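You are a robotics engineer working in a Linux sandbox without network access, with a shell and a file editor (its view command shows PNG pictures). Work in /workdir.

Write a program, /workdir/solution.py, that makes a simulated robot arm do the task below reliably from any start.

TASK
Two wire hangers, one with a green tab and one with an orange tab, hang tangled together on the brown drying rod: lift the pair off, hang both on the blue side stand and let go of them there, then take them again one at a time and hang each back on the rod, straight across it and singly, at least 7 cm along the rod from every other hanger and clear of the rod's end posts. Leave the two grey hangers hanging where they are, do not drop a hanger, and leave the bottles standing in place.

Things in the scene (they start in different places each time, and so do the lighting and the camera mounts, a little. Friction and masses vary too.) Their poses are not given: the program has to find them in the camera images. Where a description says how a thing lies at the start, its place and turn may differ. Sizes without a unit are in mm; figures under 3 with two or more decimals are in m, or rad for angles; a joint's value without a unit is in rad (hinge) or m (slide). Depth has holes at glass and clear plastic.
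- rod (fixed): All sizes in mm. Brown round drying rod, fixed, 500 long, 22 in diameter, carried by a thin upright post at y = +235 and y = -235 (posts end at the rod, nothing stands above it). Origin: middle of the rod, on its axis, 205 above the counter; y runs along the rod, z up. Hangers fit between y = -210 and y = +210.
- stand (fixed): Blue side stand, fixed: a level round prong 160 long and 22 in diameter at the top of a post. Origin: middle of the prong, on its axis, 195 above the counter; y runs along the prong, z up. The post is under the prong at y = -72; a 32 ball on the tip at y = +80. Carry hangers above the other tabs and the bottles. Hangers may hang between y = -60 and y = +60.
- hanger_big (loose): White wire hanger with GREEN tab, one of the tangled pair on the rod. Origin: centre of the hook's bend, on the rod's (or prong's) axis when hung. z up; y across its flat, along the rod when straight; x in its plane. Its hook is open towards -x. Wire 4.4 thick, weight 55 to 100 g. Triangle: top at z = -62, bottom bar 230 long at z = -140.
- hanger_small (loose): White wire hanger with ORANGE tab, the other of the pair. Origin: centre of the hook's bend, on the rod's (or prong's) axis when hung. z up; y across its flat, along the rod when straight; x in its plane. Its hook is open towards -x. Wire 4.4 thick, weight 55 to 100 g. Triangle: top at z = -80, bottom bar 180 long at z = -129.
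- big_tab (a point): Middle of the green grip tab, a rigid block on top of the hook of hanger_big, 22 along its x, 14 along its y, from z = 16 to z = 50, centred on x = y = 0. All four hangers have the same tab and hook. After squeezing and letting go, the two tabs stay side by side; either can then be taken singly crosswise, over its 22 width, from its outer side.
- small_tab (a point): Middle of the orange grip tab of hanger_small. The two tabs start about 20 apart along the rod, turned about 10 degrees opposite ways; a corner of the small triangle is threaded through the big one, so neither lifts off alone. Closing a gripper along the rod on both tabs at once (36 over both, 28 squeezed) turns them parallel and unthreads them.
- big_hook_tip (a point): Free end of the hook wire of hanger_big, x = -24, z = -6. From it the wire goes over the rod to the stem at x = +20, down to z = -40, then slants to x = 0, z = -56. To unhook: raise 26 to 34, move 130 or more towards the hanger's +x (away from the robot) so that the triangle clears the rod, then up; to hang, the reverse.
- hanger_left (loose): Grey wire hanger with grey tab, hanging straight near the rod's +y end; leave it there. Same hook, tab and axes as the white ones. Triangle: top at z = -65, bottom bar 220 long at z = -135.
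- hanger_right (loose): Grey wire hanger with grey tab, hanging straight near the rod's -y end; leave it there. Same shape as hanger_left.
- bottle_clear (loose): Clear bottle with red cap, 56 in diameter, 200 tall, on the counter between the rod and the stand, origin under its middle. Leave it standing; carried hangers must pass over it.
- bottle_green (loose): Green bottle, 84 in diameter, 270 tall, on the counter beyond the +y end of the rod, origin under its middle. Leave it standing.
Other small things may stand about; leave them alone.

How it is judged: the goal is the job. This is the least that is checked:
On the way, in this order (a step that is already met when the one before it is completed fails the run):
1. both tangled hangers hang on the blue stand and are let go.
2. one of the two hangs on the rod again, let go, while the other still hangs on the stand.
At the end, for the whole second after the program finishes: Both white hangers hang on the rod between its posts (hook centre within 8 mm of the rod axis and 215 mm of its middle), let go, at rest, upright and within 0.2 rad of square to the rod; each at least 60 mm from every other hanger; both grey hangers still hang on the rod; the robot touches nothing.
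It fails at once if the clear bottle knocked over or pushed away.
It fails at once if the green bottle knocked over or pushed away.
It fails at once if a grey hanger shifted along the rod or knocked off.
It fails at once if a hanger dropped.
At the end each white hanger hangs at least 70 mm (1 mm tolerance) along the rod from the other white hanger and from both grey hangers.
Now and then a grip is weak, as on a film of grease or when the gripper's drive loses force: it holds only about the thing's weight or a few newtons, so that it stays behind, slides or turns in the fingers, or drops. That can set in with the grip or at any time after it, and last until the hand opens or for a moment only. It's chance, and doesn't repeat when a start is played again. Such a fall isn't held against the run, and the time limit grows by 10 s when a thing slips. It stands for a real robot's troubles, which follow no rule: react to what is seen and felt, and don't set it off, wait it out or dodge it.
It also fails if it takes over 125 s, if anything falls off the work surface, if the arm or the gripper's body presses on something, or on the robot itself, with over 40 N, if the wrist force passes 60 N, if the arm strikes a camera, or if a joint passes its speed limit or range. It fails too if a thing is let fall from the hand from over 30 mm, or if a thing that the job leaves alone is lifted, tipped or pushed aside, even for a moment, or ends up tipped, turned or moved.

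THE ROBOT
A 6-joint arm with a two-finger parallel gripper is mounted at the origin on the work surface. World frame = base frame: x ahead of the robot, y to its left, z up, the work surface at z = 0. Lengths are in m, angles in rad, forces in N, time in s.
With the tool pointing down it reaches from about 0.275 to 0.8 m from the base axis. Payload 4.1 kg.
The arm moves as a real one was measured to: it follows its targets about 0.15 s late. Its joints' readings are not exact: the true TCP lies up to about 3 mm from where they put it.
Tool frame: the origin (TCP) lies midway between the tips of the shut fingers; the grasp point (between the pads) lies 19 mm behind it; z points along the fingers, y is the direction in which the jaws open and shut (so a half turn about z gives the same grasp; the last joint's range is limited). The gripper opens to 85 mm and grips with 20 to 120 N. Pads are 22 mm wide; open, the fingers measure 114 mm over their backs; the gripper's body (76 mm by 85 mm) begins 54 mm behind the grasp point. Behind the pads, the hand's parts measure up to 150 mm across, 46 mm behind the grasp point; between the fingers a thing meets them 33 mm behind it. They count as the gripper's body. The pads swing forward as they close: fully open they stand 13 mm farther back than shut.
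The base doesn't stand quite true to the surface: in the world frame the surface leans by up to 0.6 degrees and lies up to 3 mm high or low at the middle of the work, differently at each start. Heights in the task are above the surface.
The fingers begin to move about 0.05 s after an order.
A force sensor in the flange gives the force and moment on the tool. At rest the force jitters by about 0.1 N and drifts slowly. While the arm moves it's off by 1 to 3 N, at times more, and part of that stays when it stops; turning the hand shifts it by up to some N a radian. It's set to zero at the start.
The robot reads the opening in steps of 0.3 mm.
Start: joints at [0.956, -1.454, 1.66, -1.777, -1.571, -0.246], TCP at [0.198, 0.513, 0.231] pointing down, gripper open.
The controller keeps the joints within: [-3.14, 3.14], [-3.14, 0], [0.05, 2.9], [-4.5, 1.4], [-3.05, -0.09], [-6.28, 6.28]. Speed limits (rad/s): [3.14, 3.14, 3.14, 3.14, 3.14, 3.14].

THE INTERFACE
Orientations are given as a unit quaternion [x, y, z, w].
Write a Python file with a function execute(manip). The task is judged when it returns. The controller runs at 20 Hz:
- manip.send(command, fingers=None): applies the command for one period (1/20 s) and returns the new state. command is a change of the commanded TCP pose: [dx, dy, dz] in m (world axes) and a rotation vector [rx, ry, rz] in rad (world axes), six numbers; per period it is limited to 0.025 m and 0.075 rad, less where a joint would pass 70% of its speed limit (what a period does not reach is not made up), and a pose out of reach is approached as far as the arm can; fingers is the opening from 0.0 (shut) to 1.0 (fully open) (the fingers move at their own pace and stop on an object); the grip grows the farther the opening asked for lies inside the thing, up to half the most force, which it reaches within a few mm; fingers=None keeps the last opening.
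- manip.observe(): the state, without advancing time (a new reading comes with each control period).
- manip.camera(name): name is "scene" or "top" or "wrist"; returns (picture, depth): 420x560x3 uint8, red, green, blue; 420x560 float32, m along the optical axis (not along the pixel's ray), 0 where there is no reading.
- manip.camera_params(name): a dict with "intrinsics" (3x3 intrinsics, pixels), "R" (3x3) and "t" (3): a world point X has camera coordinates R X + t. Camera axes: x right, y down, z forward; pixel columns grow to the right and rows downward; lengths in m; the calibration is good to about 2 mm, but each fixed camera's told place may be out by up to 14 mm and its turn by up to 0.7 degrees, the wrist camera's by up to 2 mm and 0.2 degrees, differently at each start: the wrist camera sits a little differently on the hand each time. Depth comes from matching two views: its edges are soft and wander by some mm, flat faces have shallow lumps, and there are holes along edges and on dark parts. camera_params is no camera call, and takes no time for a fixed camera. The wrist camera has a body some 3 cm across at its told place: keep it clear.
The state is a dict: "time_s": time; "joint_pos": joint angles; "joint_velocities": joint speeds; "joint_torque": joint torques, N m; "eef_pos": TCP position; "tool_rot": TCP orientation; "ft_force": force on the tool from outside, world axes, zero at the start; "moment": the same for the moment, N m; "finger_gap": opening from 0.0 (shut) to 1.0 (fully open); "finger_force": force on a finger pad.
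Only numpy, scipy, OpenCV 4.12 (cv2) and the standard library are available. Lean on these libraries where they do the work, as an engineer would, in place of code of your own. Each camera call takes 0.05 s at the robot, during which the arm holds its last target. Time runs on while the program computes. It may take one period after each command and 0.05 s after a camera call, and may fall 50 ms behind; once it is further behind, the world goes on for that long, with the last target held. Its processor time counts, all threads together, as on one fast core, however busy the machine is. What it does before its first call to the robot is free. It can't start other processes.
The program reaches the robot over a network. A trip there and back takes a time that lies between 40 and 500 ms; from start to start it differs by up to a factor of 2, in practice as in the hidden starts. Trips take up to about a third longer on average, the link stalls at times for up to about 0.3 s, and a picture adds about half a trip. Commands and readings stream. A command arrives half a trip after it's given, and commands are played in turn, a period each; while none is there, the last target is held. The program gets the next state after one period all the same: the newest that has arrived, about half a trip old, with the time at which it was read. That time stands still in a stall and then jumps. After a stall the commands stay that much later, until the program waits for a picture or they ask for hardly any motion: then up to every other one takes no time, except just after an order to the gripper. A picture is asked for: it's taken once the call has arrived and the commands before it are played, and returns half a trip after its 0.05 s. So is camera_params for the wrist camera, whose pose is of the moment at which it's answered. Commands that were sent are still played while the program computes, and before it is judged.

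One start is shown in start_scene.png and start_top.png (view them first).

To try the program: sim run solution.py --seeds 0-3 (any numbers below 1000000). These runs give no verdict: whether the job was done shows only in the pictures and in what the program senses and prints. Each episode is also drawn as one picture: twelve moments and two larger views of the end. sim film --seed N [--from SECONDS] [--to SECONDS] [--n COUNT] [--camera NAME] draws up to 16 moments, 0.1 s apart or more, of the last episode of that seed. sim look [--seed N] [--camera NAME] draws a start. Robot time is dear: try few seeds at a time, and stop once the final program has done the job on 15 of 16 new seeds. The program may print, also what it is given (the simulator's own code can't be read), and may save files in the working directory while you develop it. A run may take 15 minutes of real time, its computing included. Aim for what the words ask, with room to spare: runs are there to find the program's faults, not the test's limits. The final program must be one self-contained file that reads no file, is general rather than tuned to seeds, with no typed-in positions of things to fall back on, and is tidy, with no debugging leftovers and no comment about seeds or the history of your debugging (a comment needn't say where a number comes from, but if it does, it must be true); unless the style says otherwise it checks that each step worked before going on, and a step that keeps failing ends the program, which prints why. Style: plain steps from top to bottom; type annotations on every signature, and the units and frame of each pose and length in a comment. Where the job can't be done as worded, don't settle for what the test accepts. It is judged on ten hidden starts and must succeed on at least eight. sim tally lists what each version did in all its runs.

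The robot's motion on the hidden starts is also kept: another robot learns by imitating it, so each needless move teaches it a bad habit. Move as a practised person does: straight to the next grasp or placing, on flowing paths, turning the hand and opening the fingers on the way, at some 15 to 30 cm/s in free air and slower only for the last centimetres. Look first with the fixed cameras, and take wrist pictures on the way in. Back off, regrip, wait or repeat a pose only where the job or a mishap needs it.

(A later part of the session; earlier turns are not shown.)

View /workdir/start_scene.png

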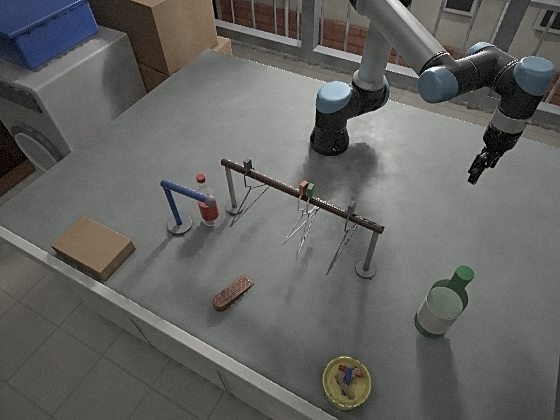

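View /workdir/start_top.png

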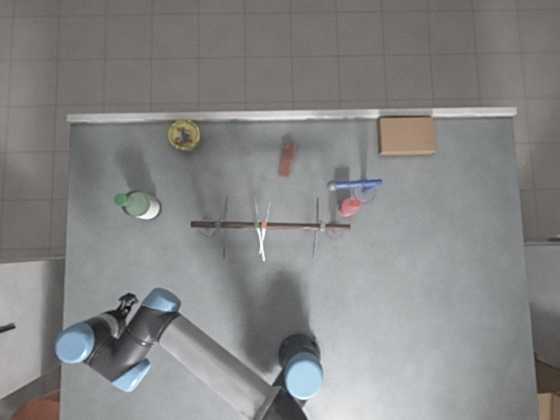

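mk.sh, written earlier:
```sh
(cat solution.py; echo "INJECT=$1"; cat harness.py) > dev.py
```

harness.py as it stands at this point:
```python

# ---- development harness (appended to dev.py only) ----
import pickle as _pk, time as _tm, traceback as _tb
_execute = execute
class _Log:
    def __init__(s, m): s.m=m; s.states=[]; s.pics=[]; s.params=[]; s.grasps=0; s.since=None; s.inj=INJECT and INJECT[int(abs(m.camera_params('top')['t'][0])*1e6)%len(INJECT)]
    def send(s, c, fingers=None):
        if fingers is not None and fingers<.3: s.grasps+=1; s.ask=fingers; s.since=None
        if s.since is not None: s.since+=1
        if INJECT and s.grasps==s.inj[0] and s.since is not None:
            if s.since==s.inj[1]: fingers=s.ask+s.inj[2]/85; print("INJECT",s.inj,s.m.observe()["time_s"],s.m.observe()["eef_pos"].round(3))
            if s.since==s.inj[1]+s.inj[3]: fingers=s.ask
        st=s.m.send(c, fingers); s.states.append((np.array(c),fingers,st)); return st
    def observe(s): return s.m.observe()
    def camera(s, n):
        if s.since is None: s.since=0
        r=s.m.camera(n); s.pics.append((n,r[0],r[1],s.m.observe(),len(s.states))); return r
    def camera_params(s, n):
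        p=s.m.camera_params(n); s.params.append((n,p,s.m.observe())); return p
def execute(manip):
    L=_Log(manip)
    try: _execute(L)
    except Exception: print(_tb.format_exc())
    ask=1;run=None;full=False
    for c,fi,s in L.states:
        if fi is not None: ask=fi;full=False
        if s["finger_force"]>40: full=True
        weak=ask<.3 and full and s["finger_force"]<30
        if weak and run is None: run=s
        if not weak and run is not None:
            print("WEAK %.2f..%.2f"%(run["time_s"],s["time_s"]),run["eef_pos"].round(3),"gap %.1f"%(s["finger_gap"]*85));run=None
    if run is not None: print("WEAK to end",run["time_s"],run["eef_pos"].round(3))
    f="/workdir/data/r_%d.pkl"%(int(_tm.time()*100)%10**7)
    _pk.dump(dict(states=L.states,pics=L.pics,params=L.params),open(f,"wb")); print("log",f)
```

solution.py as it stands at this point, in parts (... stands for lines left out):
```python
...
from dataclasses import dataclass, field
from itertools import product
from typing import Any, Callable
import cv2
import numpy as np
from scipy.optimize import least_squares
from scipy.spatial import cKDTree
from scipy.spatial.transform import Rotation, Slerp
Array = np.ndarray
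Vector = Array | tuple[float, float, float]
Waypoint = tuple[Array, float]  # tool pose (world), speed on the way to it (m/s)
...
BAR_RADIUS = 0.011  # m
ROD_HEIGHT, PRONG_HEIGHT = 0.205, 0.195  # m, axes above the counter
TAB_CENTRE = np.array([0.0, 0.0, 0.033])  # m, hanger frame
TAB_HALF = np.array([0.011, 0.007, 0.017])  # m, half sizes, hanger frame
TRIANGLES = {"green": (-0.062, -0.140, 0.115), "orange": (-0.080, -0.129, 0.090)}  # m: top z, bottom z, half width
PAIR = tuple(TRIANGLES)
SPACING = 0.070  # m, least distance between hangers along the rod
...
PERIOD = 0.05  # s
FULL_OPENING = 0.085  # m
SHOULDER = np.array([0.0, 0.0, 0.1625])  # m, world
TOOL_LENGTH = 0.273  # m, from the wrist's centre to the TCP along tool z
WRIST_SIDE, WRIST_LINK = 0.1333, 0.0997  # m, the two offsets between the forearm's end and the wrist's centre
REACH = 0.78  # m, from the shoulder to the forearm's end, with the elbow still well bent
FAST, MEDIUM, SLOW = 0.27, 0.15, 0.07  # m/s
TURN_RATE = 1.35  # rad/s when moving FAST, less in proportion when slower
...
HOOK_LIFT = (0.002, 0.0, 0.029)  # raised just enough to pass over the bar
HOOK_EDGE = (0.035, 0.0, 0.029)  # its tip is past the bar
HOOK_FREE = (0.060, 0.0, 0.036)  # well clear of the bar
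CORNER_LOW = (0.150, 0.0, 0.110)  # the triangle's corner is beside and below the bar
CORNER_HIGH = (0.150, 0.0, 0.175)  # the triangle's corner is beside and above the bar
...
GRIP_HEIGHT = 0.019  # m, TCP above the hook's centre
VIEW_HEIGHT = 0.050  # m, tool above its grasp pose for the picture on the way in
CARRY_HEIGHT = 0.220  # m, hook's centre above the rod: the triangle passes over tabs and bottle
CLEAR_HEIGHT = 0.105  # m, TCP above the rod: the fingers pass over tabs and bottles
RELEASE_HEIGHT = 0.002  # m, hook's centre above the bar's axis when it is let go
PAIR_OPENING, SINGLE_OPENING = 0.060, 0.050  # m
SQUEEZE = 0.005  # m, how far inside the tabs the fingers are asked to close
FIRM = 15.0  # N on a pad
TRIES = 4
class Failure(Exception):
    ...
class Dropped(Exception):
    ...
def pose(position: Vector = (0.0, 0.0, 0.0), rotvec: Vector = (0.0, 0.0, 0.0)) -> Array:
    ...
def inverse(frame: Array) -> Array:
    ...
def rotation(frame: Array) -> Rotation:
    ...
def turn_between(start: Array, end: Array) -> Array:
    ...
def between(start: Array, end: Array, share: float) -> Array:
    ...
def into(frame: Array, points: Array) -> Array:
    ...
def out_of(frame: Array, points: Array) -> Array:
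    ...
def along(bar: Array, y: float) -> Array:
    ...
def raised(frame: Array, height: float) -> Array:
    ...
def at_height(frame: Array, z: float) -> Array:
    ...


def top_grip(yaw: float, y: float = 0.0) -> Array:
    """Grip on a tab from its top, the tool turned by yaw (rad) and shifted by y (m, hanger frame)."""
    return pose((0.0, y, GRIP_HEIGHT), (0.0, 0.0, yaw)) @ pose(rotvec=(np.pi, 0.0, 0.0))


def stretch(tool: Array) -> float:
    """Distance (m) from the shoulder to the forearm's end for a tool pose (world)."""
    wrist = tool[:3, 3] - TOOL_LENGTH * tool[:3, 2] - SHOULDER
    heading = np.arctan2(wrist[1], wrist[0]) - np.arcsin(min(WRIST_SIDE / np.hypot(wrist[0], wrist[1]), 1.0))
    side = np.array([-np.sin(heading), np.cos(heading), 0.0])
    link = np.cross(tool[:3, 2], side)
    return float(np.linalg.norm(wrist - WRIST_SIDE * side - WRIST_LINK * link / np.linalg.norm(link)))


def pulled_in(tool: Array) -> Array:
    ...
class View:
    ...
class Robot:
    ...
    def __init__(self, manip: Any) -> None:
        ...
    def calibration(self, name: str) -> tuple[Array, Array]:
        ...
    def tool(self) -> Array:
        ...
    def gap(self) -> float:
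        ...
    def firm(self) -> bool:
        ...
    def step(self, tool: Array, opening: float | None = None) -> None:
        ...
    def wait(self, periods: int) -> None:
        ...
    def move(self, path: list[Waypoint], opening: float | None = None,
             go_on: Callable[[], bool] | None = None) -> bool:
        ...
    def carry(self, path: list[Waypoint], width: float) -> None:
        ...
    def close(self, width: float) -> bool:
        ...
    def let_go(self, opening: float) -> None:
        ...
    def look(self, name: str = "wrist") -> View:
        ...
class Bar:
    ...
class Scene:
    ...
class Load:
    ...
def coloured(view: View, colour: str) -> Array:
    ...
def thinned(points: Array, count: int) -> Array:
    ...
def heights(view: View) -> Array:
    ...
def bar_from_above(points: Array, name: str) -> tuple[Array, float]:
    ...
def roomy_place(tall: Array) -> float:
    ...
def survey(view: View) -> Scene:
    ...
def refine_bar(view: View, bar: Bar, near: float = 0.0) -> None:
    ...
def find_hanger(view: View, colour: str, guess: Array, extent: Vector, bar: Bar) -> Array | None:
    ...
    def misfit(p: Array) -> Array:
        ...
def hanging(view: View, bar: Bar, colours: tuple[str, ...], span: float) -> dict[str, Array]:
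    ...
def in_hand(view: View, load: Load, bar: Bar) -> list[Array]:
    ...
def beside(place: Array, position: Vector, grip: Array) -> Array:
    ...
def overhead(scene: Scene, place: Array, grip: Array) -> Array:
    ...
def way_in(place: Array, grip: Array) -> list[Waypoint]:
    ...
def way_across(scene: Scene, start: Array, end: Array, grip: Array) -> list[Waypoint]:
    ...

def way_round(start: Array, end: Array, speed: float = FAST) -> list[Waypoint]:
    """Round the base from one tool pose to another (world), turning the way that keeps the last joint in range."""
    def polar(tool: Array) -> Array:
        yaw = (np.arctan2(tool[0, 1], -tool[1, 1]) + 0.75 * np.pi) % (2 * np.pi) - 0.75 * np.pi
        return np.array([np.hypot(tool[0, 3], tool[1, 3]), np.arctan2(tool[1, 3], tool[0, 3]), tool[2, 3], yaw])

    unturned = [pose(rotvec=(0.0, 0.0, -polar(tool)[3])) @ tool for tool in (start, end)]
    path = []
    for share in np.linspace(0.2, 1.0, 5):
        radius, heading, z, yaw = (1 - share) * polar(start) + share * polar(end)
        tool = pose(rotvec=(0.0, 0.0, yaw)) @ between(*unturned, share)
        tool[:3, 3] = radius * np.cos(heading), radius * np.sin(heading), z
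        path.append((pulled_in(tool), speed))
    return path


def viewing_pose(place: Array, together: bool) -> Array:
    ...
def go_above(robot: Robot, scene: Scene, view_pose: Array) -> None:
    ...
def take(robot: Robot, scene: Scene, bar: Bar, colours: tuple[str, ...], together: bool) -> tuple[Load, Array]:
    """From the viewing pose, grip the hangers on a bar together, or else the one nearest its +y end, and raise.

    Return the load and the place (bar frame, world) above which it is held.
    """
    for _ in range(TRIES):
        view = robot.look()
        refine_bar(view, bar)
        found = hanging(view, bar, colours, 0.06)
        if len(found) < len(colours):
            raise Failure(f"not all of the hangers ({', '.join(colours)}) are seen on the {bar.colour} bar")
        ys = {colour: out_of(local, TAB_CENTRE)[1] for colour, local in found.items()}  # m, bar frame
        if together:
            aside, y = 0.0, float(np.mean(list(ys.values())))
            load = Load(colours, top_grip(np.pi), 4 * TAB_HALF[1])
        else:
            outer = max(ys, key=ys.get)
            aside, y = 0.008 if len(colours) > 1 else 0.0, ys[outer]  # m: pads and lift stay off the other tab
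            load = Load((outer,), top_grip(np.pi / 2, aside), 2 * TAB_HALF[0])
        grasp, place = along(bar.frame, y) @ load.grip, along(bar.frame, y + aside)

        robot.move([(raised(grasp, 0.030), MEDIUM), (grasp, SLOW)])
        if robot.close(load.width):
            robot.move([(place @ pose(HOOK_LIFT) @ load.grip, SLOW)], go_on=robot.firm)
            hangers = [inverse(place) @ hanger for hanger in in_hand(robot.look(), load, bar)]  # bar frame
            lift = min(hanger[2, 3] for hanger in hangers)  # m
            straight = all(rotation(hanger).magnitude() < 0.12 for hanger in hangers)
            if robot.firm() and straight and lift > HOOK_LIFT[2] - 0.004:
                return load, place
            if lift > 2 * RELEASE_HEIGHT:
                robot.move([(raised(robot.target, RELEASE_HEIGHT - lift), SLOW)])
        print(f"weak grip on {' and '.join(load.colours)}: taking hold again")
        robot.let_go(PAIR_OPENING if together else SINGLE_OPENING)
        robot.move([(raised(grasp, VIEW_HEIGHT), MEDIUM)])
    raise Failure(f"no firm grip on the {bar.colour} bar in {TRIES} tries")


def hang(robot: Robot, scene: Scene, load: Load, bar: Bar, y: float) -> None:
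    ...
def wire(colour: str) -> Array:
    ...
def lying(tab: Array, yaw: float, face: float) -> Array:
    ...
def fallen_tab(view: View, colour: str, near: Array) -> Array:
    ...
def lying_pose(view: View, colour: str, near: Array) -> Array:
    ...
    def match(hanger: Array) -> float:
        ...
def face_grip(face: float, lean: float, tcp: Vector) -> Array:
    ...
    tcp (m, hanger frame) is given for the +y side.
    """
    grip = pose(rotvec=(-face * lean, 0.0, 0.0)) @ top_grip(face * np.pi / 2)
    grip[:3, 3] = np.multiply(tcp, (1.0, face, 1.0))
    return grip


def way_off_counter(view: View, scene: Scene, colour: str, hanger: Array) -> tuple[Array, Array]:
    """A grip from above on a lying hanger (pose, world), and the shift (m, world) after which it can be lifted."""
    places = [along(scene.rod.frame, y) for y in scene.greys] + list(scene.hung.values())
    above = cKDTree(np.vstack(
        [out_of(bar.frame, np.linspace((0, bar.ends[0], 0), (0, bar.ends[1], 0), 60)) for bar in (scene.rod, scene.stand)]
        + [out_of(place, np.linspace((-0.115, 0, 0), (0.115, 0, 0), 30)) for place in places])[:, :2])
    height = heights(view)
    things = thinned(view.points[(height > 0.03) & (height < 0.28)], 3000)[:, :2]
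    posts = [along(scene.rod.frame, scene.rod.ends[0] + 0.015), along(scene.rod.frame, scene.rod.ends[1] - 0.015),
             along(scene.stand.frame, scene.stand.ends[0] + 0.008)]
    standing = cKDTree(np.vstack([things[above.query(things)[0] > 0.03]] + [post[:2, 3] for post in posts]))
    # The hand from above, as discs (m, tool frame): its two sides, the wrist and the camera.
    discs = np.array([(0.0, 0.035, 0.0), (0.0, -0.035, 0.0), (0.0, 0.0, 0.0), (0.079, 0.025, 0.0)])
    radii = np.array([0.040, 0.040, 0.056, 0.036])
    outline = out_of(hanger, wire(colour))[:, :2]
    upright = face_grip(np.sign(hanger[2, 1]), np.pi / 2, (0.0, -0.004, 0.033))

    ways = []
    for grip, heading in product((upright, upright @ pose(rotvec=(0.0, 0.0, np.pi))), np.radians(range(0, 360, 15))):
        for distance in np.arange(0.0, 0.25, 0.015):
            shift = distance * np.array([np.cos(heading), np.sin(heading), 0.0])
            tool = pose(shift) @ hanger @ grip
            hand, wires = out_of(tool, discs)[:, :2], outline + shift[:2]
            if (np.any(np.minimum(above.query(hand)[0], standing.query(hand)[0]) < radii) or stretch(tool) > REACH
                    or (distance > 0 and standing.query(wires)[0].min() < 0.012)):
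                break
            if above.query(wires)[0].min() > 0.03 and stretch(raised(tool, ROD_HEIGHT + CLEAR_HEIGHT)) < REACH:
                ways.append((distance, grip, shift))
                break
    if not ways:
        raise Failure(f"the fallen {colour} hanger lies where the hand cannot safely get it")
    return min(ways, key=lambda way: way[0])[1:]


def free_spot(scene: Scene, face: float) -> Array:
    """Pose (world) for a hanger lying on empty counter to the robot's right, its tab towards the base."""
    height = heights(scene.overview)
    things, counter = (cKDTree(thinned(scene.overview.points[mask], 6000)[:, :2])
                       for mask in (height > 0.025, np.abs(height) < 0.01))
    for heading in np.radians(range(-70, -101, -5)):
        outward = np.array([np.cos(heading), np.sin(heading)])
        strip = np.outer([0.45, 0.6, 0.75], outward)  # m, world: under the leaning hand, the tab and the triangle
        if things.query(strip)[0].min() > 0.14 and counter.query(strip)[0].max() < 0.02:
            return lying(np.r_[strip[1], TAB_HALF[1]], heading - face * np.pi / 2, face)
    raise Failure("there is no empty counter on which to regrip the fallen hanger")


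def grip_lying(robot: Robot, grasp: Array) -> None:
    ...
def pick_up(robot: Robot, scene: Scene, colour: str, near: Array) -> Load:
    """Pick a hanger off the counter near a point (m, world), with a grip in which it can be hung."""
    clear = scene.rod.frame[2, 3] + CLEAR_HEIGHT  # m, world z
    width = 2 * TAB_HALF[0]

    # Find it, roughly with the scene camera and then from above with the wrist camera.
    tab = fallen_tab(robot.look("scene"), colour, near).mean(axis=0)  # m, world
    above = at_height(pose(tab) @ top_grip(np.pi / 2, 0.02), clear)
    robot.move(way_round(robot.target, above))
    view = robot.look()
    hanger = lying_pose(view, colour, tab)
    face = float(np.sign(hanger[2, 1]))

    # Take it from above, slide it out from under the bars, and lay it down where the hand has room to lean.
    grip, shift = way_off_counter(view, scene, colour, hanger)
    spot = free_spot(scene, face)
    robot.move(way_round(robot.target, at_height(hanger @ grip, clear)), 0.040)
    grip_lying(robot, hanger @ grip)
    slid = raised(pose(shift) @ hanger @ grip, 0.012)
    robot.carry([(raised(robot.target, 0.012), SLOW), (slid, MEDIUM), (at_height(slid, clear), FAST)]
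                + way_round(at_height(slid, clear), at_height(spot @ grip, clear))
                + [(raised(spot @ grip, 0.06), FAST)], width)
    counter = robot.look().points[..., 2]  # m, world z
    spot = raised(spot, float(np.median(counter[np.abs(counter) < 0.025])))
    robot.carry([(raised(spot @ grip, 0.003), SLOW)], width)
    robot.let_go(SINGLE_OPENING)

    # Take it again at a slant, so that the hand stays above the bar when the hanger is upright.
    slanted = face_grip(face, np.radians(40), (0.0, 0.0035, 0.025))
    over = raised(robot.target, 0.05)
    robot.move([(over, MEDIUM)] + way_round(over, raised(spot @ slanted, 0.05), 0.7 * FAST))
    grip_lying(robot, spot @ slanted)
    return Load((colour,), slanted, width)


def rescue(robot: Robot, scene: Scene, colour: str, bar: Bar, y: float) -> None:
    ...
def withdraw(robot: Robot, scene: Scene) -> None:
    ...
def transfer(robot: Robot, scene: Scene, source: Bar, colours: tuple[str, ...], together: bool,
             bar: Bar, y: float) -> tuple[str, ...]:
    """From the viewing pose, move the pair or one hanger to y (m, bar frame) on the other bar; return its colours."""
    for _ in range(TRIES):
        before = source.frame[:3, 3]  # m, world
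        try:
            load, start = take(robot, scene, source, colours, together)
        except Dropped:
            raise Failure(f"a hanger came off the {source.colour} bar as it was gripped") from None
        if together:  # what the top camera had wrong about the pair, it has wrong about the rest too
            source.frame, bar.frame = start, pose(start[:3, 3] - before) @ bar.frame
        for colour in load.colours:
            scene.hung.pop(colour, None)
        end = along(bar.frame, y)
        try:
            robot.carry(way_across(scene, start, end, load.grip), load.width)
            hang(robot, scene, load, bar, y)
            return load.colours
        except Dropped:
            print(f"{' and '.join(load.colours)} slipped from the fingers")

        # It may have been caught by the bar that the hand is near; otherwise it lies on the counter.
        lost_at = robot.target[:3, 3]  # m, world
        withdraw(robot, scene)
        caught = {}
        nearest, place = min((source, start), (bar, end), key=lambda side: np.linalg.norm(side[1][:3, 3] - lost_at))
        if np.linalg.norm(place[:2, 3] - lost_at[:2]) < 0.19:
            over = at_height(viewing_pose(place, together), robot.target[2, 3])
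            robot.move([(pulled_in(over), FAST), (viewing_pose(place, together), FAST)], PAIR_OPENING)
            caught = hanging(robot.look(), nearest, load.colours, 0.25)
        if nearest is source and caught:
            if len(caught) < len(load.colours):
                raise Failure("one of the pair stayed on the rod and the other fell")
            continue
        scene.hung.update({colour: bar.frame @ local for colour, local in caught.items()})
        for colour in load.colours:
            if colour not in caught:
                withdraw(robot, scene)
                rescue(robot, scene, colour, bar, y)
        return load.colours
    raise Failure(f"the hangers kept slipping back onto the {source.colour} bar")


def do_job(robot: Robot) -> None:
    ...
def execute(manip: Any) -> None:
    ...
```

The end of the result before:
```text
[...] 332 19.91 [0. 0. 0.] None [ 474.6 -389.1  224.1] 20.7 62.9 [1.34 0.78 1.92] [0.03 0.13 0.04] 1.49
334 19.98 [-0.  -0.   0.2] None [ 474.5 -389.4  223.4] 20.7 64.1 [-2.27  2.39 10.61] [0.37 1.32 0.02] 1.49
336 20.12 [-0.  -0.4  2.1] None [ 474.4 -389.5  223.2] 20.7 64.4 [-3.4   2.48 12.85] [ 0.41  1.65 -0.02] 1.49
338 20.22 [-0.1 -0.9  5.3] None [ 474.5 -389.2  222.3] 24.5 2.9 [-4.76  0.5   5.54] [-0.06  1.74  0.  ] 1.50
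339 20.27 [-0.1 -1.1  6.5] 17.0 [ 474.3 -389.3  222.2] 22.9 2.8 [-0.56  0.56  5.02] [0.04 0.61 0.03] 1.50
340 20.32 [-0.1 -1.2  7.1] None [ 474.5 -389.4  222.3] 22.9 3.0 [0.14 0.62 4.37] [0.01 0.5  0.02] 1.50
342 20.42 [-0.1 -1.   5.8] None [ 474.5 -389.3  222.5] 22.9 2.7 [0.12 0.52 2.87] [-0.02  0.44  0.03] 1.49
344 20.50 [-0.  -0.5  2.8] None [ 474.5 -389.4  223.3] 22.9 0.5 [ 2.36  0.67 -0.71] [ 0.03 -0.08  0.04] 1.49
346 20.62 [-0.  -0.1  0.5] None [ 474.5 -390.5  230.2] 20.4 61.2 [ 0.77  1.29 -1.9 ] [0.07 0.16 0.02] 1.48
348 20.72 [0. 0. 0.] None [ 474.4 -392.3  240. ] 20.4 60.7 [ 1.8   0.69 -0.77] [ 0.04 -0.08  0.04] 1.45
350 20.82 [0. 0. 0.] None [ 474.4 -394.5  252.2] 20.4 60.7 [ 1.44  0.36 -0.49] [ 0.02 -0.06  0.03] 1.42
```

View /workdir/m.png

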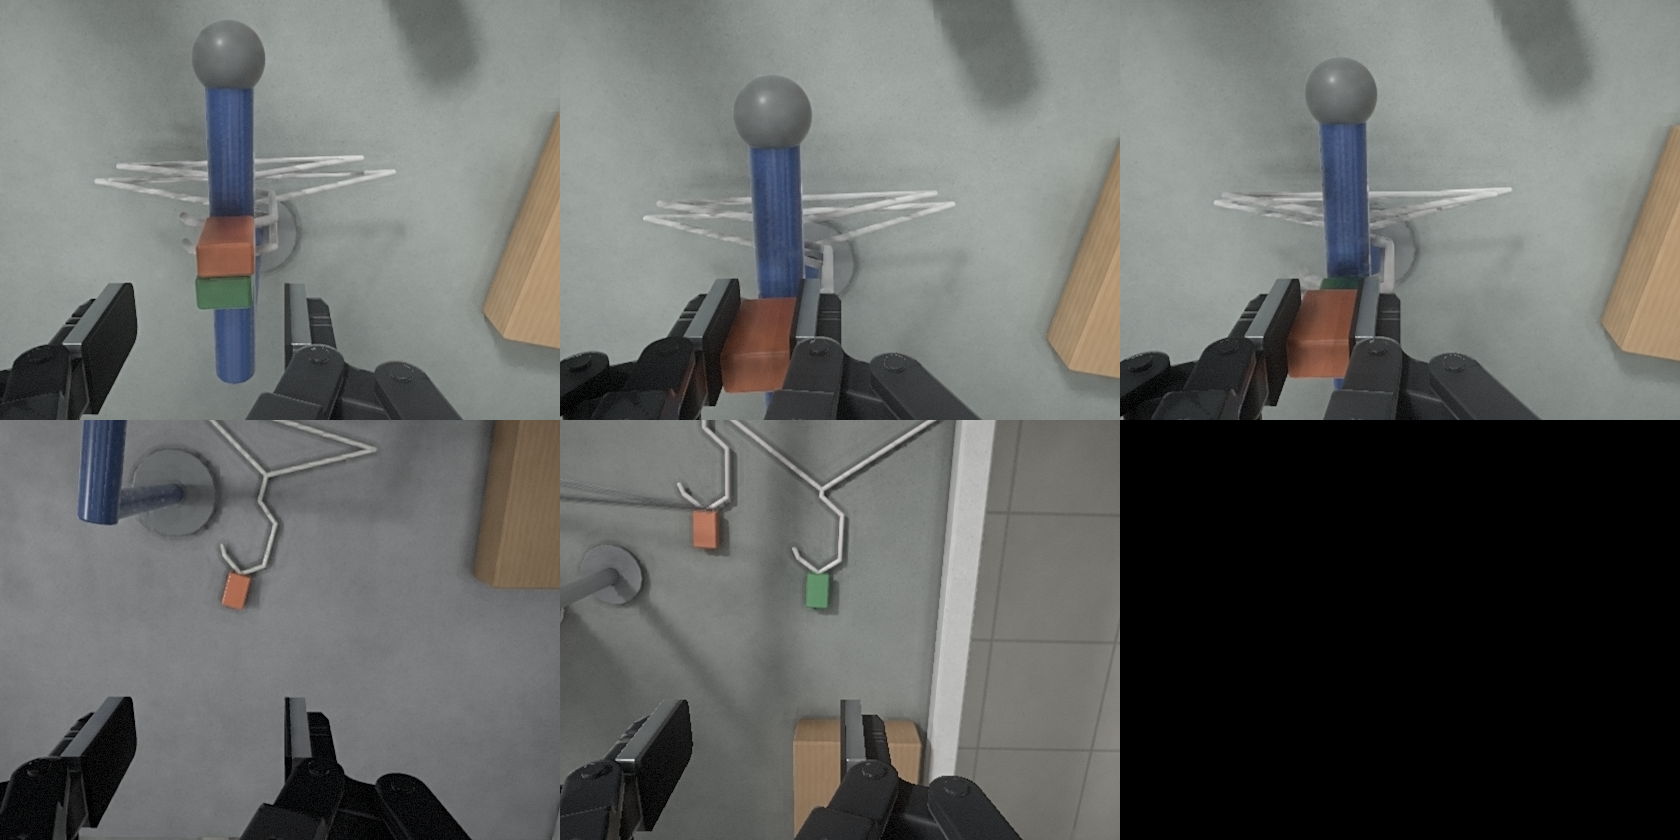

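```bash
cd /workdir; cat > replay.py <<'E'
import pickle,sys,numpy as np,solution as S,cv2
class P:
    def __init__(s,d): s.d=d;s.i=0;s.k=0;s.cur=d['params'][0][2]
    def observe(s): return s.cur
    def send(s,c,f=None):
        lim=s.d['pics'][s.k][4] if s.k<len(s.d['pics']) else len(s.d['states'])
        if s.i<lim: s.cur=s.d['states'][s.i][2];s.i+=1
        return s.cur
    def camera(s,n):
        p=s.d['pics'][s.k];assert p[0]==n;s.k+=1;s.i=p[4];s.cur=p[3];return p[1],p[2]
    def camera_params(s,n): return [p for m,p,_ in s.d['params'] if m==n][0]
if __name__=='__main__':
  ims=[]
  for f in sys.argv[1:]:
    orig=S.cKDTree;trees=[]
    S.cKDTree=lambda p:(trees.append(p),orig(p))[1]
    w=S.way_off_counter
    def ww(view,scene,colour,h):
        try: r=w(view,scene,colour,h);print('shift',r[1]);return r
        finally:
            im=np.full((700,900,3),255,'u1')
            for pts,c in ((trees[-2],(255,0,0)),(trees[-1],(0,0,255)),(S.out_of(h,S.wire(colour))[:,:2],(0,150,0))):
                for x,y in pts: cv2.circle(im,(int(300-y*900),int(900-x*900)),2,c,-1)
            cv2.circle(im,(300,900),int(.768*900),(0,0,0));ims.append(im)
    S.way_off_counter=ww
    try: S.execute(P(pickle.load(open(f,'rb'))))
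    except IndexError: print('log ends')
    S.way_off_counter=w;S.cKDTree=orig
  if ims: cv2.imwrite('m.png',np.hstack(ims))
E
python3 replay.py data/r_2192046.pkl data/r_2194178.pkl
```

View /workdir/m.png

```text
orange slipped from the fingers
match 24.58049964904785 3.2836404 [[ 0.966  0.    -0.259  0.498]
 [-0.259  0.    -0.966 -0.501]
 [ 0.     1.     0.     0.008]
 [ 0.     0.     0.     1.   ]]
stopped: the fallen orange hanger lies where the hand cannot safely get it
green and orange slipped from the fingers
match 20.161657333374023 3.095526 [[ 0.999  0.    -0.052  0.746]
 [-0.052  0.    -0.999 -0.143]
 [ 0.     1.     0.     0.004]
 [ 0.     0.     0.     1.   ]]
stopped: the fallen green hanger lies where the hand cannot safely get it
```

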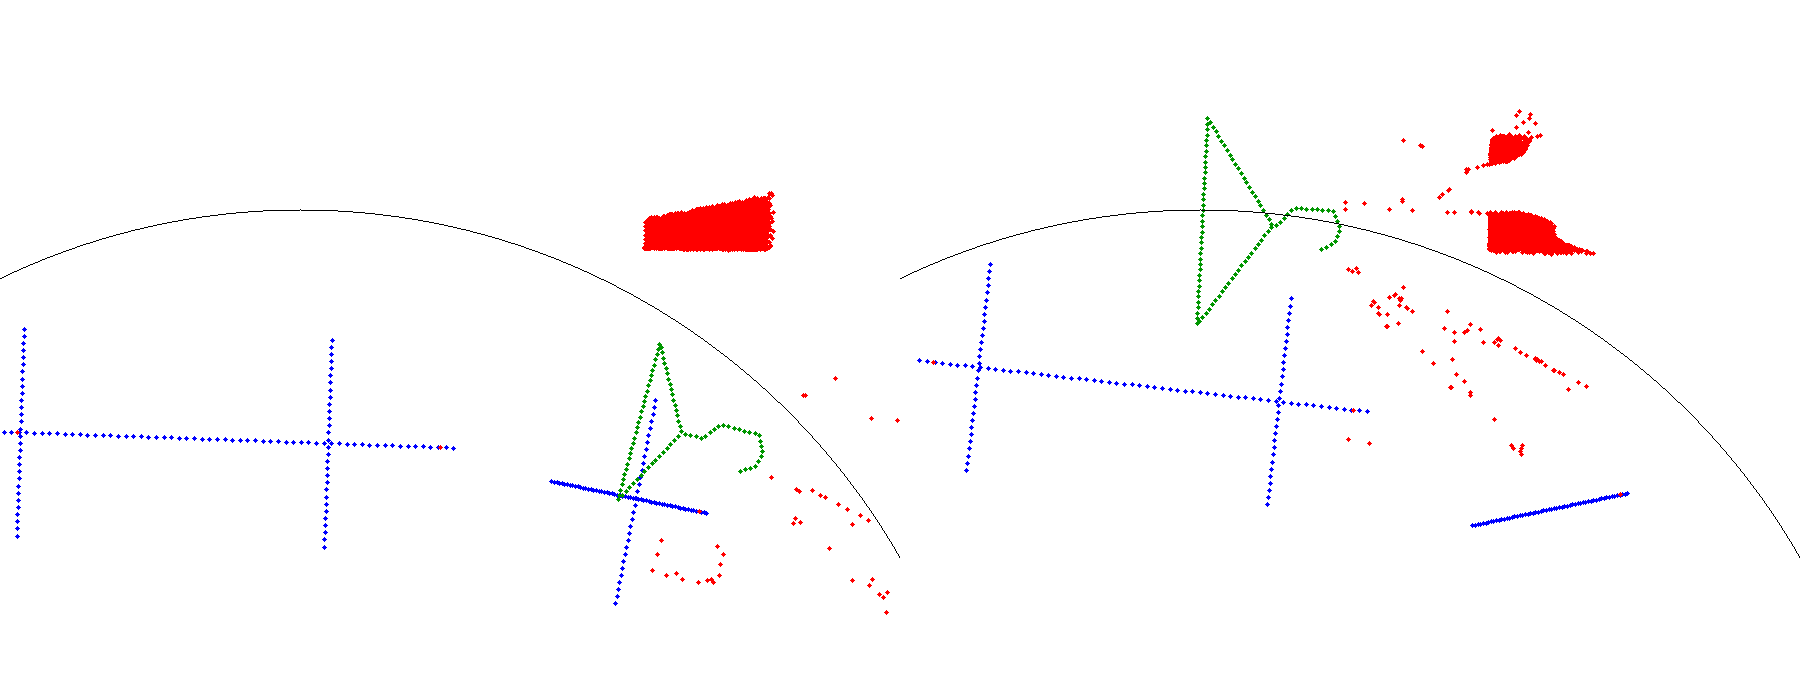

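```bash
cd /workdir; python3 - <<'E'
s=open('solution.py').read()
def rep(a,b):
    global s
    assert s.count(a)==1,a
    s=s.replace(a,b)
a=s.index("def way_off_counter");b=s.index("def free_spot")
s=s[:a]+'''def solid_things(view: View, size: int) -> Array:
    """Points (m, world x and y) on things that stand on the counter; patches under size pixels are depth noise."""
    height = heights(view)
    mask = cv2.morphologyEx(np.uint8((height > 0.03) & (height < 0.28)), cv2.MORPH_OPEN, np.ones((size, size)))
    return thinned(view.points[mask > 0], 3000)[:, :2]


def way_off_counter(view: View, scene: Scene, colour: str, hanger: Array) -> tuple[Array, Array]:
    """A grip from above on a lying hanger (pose, world), and the pose (world) to slide it to before lifting it."""
    rod, stand = scene.rod, scene.stand
    places = [along(rod.frame, y) for y in scene.greys] + list(scene.hung.values())  # world
    above = cKDTree(np.vstack(
        [out_of(bar.frame, np.linspace((0, bar.ends[0], 0), (0, bar.ends[1], 0), 60)) for bar in (rod, stand)]
        + [out_of(place, np.linspace((-0.115, 0, 0), (0.115, 0, 0), 30)) for place in places])[:, :2])
    things = np.vstack([solid_things(view, 7), solid_things(scene.overview, 4)])
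    posts = [along(rod.frame, rod.ends[0] + 0.015), along(rod.frame, rod.ends[1] - 0.015),
             along(stand.frame, stand.ends[0] + 0.008)]  # world
    standing = cKDTree(np.vstack([things[above.query(things)[0] > 0.03]] + [post[:2, 3] for post in posts]))
    # The hand from above, as discs (m, tool frame): its two sides, the wrist and the camera.
    discs = np.array([(0.0, 0.035, 0.0), (0.0, -0.035, 0.0), (0.0, 0.0, 0.0), (0.079, 0.025, 0.0)])
    radii = np.array([0.040, 0.040, 0.056, 0.036])
    upright = face_grip(np.sign(hanger[2, 1]), np.pi / 2, (0.0, -0.004, 0.033))
    tab, outline = out_of(hanger, TAB_CENTRE), wire(colour)

    best, shortest = None, 0.2  # the best way so far, and how far it slides (m)
    for grip, curl, heading in product((upright, upright @ pose(rotvec=(0.0, 0.0, np.pi))),
                                       (0.0, 7.0, -7.0, 20.0, -20.0), np.radians(range(0, 360, 20))):  # curl: rad/m
        for distance in np.arange(0.0, min(shortest, 1.6 / max(abs(curl), 1.0)), 0.01):
            shift = distance * np.array([np.cos(heading), np.sin(heading), 0.0])  # m, world
            slid = pose(tab + shift, (0.0, 0.0, curl * distance)) @ pose(-tab) @ hanger
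            tool = slid @ grip
            hand, wires = out_of(tool, discs)[:, :2], out_of(slid, outline)[:, :2]
            if (np.any(np.minimum(above.query(hand)[0], standing.query(hand)[0]) < radii) or stretch(tool) > REACH
                    or abs(yaw_of(tool) - yaw_of(hanger @ grip)) > np.pi
                    or (distance > 0.01 and standing.query(wires)[0].min() < 0.012)):
                break
            if above.query(wires)[0].min() > 0.03 and stretch(raised(tool, ROD_HEIGHT + CLEAR_HEIGHT)) < REACH:
                best, shortest = (grip, slid), distance
                break
    if best is None:
        raise Failure(f"the fallen {colour} hanger lies where the hand cannot safely get it")
    return best


'''+s[b:]
rep('''    height = heights(scene.overview)
    things, counter = (cKDTree(thinned(scene.overview.points[mask], 6000)[:, :2])
                       for mask in (height > 0.025, np.abs(height) < 0.01))
''','''    things = cKDTree(solid_things(scene.overview, 2))
    counter = cKDTree(thinned(scene.overview.points[np.abs(heights(scene.overview)) < 0.01], 6000)[:, :2])
''')
rep('''        yaw = (np.arctan2(tool[0, 1], -tool[1, 1]) + 0.75 * np.pi) % (2 * np.pi) - 0.75 * np.pi
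        return np.array([np.hypot(tool[0, 3], tool[1, 3]), np.arctan2(tool[1, 3], tool[0, 3]), tool[2, 3], yaw])
''','''        return np.array([np.hypot(tool[0, 3], tool[1, 3]), np.arctan2(tool[1, 3], tool[0, 3]), tool[2, 3], yaw_of(tool)])
''')
rep("-polar(tool)[3]","-yaw_of(tool)")
rep('''def stretch(''','''def yaw_of(tool: Array) -> float:
    """Turn (rad) of a tool pose (world) about the vertical, counted in a range that the last joint can cover."""
    return float((np.arctan2(tool[0, 1], -tool[1, 1]) + 0.75 * np.pi) % (2 * np.pi) - 0.75 * np.pi)


def stretch(''')
rep("grip, shift = way_off_counter","grip, free = way_off_counter")
rep("slid = raised(pose(shift) @ hanger @ grip, 0.012)","slid = raised(free @ grip, 0.012)")
rep('''            source.frame, bar.frame = start, pose(start[:3, 3] - before) @ bar.frame
''','''            error = start[:3, 3] - before  # m, world
            source.frame, bar.frame = start, pose(error) @ bar.frame
            scene.overview.points += error
''')
rep('''            if lift > 2 * RELEASE_HEIGHT:
                robot.move([(raised(robot.target, RELEASE_HEIGHT - lift), SLOW)])''','''            if lift > 0.008:  # set it down, leaving room for it to have slid further since the picture
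                robot.move([(raised(robot.target, 0.006 - lift), SLOW)])''')
open('solution.py','w').write(s)
s=open('replay.py').read().replace("print('shift',r[1]);return r","trees[-1]=np.vstack([trees[-1],S.out_of(r[1],S.wire(colour))[:,:2]]);return r")
open('replay.py','w').write(s)
h=open('harness.py').read().replace("        if s.since is not None: s.since+=1","        elif fingers is not None: s.since=None; s.ask=None\n        if s.since is not None: s.since+=1").replace("if s.since is None: s.since=0","if s.since is None and s.grasps and s.ask: s.since=0")
open('harness.py','w').write(h)
E
time python3 replay.py data/r_2192046.pkl data/r_2194178.pkl
```

View /workdir/m.png

```text
orange slipped from the fingers
match 24.58049964904785 3.2836404 [[ 0.966  0.    -0.259  0.498]
 [-0.259  0.    -0.966 -0.501]
 [ 0.     1.     0.     0.008]
 [ 0.     0.     0.     1.   ]]
log ends
green and orange slipped from the fingers
match 20.161657333374023 3.095526 [[ 0.999  0.    -0.052  0.746]
 [-0.052  0.    -0.999 -0.143]
 [ 0.     1.     0.     0.004]
 [ 0.     0.     0.     1.   ]]
log ends

real	0m1.395s
user	0m1.909s
sys	0m0.119s
```

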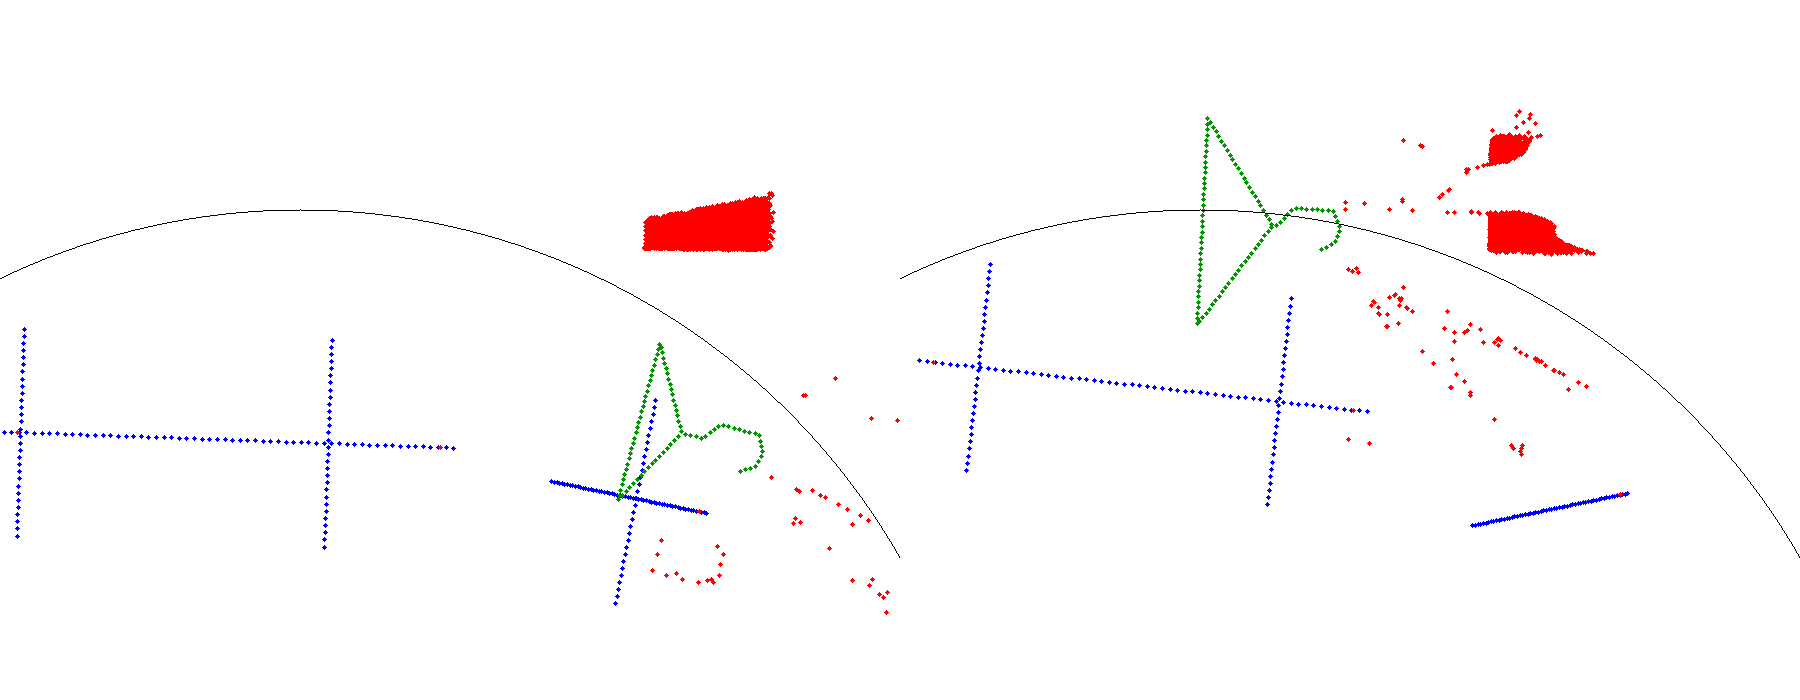

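```bash
cd /workdir; sed -i 's/except IndexError: print(.log ends.)/except IndexError: import traceback; traceback.print_exc(limit=-2)/' replay.py; ls -la m.png; python3 replay.py data/r_2192046.pkl data/r_2194178.pkl; cp m.png m2.png
```

```text
-rw-r--r-- 1 agent agent 24374 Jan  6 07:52 m.png
orange slipped from the fingers
match 24.58049964904785 3.2836404 [[ 0.966  0.    -0.259  0.498]
 [-0.259  0.    -0.966 -0.501]
 [ 0.     1.     0.     0.008]
 [ 0.     0.     0.     1.   ]]
green and orange slipped from the fingers
match 20.161657333374023 3.095526 [[ 0.999  0.    -0.052  0.746]
 [-0.052  0.    -0.999 -0.143]
 [ 0.     1.     0.     0.004]
 [ 0.     0.     0.     1.   ]]
Traceback (most recent call last):
  File "/workdir/solution.py", line 626, in way_off_counter
    standing = cKDTree(np.vstack([things[above.query(things)[0] > 0.03]] + [post[:2, 3] for post in posts]))
                                         ~~~~~~~~~~~^^^^^^^^
  File "scipy/spatial/_ckdtree.pyx", line 794, in scipy.spatial._ckdtree.cKDTree.query
ValueError: 'x' must be finite, check for nan or inf values

During handling of the above exception, another exception occurred:

Traceback (most recent call last):
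  File "/workdir/solution.py", line 690, in pick_up
    grip, free = way_off_counter(view, scene, colour, hanger)
                 ~~~~~~~~~~~~~~~^^^^^^^^^^^^^^^^^^^^^^^^^^^^^
  File "/workdir/replay.py", line 22, in ww
    for pts,c in ((trees[-2],(255,0,0)),(trees[-1],(0,0,255)),(S.out_of(h,S.wire(colour))[:,:2],(0,150,0))):
                   ~~~~~^^^^
IndexError: list index out of range
Traceback (most recent call last):
  File "/workdir/solution.py", line 626, in way_off_counter
    standing = cKDTree(np.vstack([things[above.query(things)[0] > 0.03]] + [post[:2, 3] for post in posts]))
                                         ~~~~~~~~~~~^^^^^^^^
  File "scipy/spatial/_ckdtree.pyx", line 794, in scipy.spatial._ckdtree.cKDTree.query
ValueError: 'x' must be finite, check for nan or inf values

During handling of the above exception, another exception occurred:

Traceback (most recent call last):
  File "/workdir/solution.py", line 690, in pick_up
    grip, free = way_off_counter(view, scene, colour, hanger)
                 ~~~~~~~~~~~~~~~^^^^^^^^^^^^^^^^^^^^^^^^^^^^^
  File "/workdir/replay.py", line 22, in ww
    for pts,c in ((trees[-2],(255,0,0)),(trees[-1],(0,0,255)),(S.out_of(h,S.wire(colour))[:,:2],(0,150,0))):
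                   ~~~~~^^^^
IndexError: list index out of range
```

```bash
cd /workdir; sed -i 's/solid_things(scene.overview, 4)/solid_things(scene.overview, 5)/; s/solid_things(scene.overview, 2)/solid_things(scene.overview, 3)/; s/patches under size pixels are depth noise/patches under size (odd) pixels are noise/' solution.py; time python3 replay.py data/r_2192046.pkl data/r_2194178.pkl 2>&1 | tail -30
```

View /workdir/m.png

```text
orange slipped from the fingers
match 24.58049964904785 3.2836404 [[ 0.966  0.    -0.259  0.498]
 [-0.259  0.    -0.966 -0.501]
 [ 0.     1.     0.     0.008]
 [ 0.     0.     0.     1.   ]]
stopped: no firm grip on the fallen hanger in 4 tries
green and orange slipped from the fingers
match 20.161657333374023 3.095526 [[ 0.999  0.    -0.052  0.746]
 [-0.052  0.    -0.999 -0.143]
 [ 0.     1.     0.     0.004]
 [ 0.     0.     0.     1.   ]]
stopped: no firm grip on the fallen hanger in 4 tries

real	0m1.399s
user	0m1.864s
sys	0m0.159s
```

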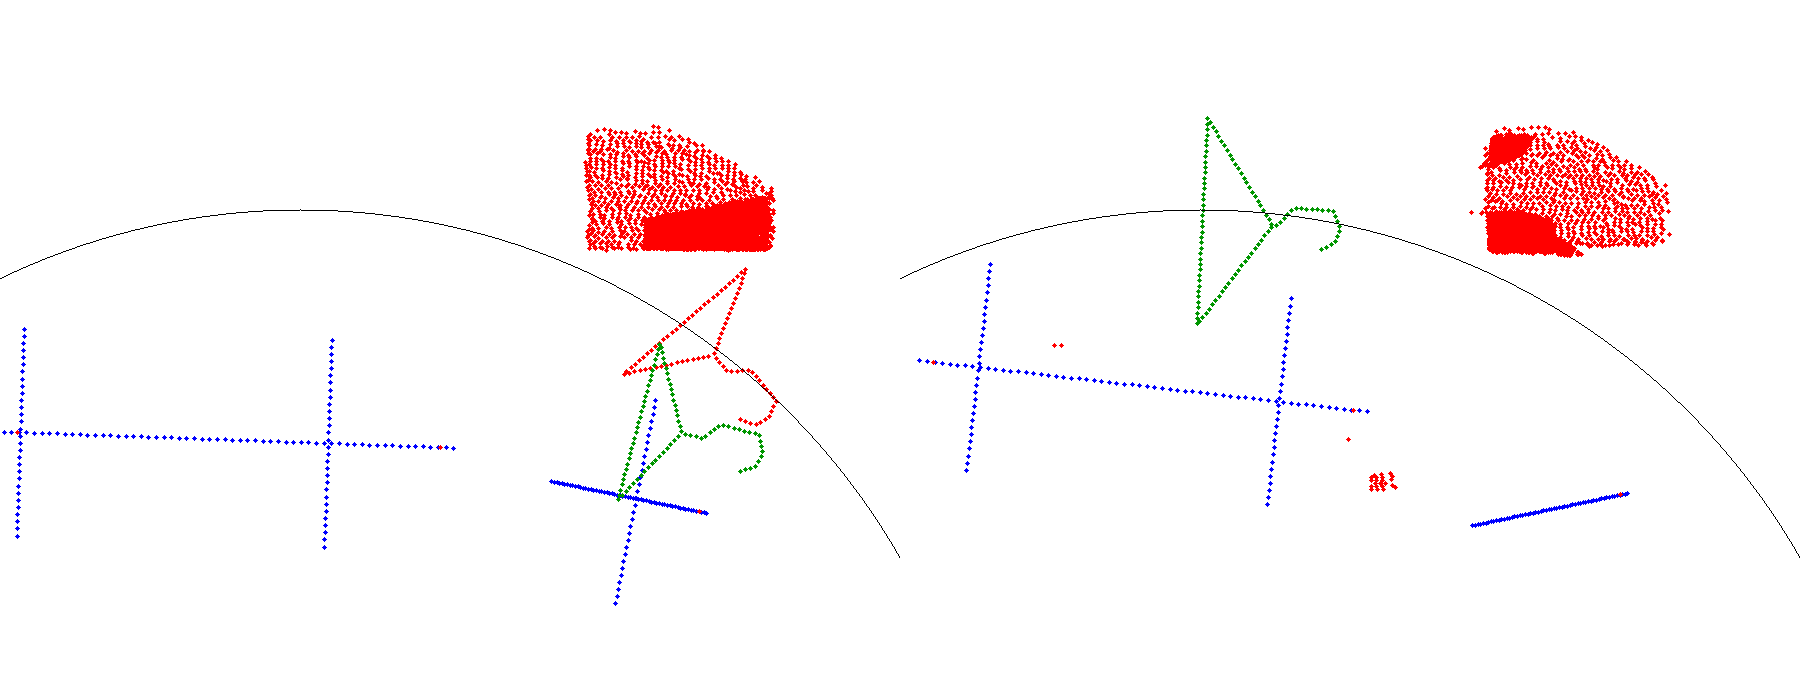

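```bash
cd /workdir; python3 - <<'E'
s=open('solution.py').read()
def rep(a,b):
    global s
    assert s.count(a)==1,a
    s=s.replace(a,b)
rep("solid_things(scene.overview, 5)","solid_things(scene.overview, 3)")
rep("standing.query(hand)[0]) < radii","standing.query(hand)[0] - 0.012) < radii")
rep("(distance > 0.01 and standing.query(wires)[0].min() < 0.012)","standing.query(wires)[0].min() < min(distance / 2, 0.022)")
open('solution.py','w').write(s)
E
python3 replay.py data/r_2192046.pkl data/r_2194178.pkl 2>&1 | grep stop; sh mk.sh "[(2,20,6,8)]"; sim run dev.py --seeds 16-17; sh mk.sh "[(1,25,6,8)]"; sim run dev.py --seeds 15-15
```

```text
stopped: the fallen orange hanger lies where the hand cannot safely get it
stopped: no firm grip on the fallen hanger in 4 tries
seed 16: ran (25.31 s, 0.11 s of it while the program computed)
  peaks (forces smoothed over 0.04 s; joint_speed as a share of its limit): {'wrist_N': 6.75, 'joint_speed': 0.47}
  printed:
    INJECT (2, 20, 6, 8) 19.8167 [ 0.524 -0.38   0.258]
    orange slipped from the fingers
    match 23.738069534301758 2.9115255 [[ 1.     0.     0.     0.684]
     [ 0.     0.     1.    -0.239]
     [ 0.    -1.     0.     0.012]
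     [ 0.     0.     0.     1.   ]]
    stopped: the fallen orange hanger lies where the hand cannot safely get it
    WEAK 20.22..20.27 [ 0.596 -0.368  0.312] gap 22.9
    log /workdir/data/r_2205488.pkl
seed 17: ran (26.69 s, 0.47 s of it while the program computed)
  peaks (forces smoothed over 0.04 s; joint_speed as a share of its limit): {'wrist_N': 4.21, 'joint_speed': 0.51}
  printed:
    INJECT (2, 20, 6, 8) 18.5833 [ 0.51  -0.362  0.256]
    orange slipped from the fingers
    match 31.556182861328125 3.3977082 [[ 0.983  0.    -0.182  0.607]
     [-0.182  0.    -0.983 -0.527]
     [ 0.     1.     0.     0.008]
     [ 0.     0.     0.     1.   ]]
    stopped: the fallen orange hanger lies where the hand cannot safely get it
    WEAK 18.94..19.07 [ 0.575 -0.376  0.308] gap 22.9
    log /workdir/data/r_2205686.pkl
seed 16 drawn, picture: /workdir/pics/film_26_16.png
seed 17 drawn, picture: /workdir/pics/film_26_17.png
2 run
seed 15: ran (59.59 s, 0.18 s of it while the program computed)
  peaks (forces smoothed over 0.04 s; joint_speed as a share of its limit): {'wrist_N': 5.25, 'joint_speed': 0.57}
  printed:
    INJECT (1, 25, 6, 8) 8.1417 [0.672 0.018 0.296]
    green and orange slipped from the fingers
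    match 20.162141799926758 3.095526 [[ 0.999  0.    -0.052  0.746]
     [-0.052  0.    -0.999 -0.143]
     [ 0.     1.     0.     0.004]
     [ 0.     0.     0.     1.   ]]
    the green hanger slipped again
    match 25.46817970275879 3.3153293 [[-0.824  0.    -0.566  0.168]
     [-0.566 -0.     0.824 -0.572]
     [ 0.     1.     0.     0.001]
     [ 0.     0.     0.     1.   ]]
    match 19.941843032836914 3.1069407 [[ 0.991 -0.     0.131  0.622]
     [ 0.131  0.    -0.991 -0.093]
     [ 0.     1.     0.     0.006]
     [ 0.     0.     0.     1.   ]]
    stopped: the fallen orange hanger lies where the hand cannot safely get it
    WEAK 26.80..27.88 [ 0.208 -0.571  0.002] gap 16.9
    log /workdir/data/r_2213101.pkl
seed 15 drawn, picture: /workdir/pics/film_27_15.png
1 run
```

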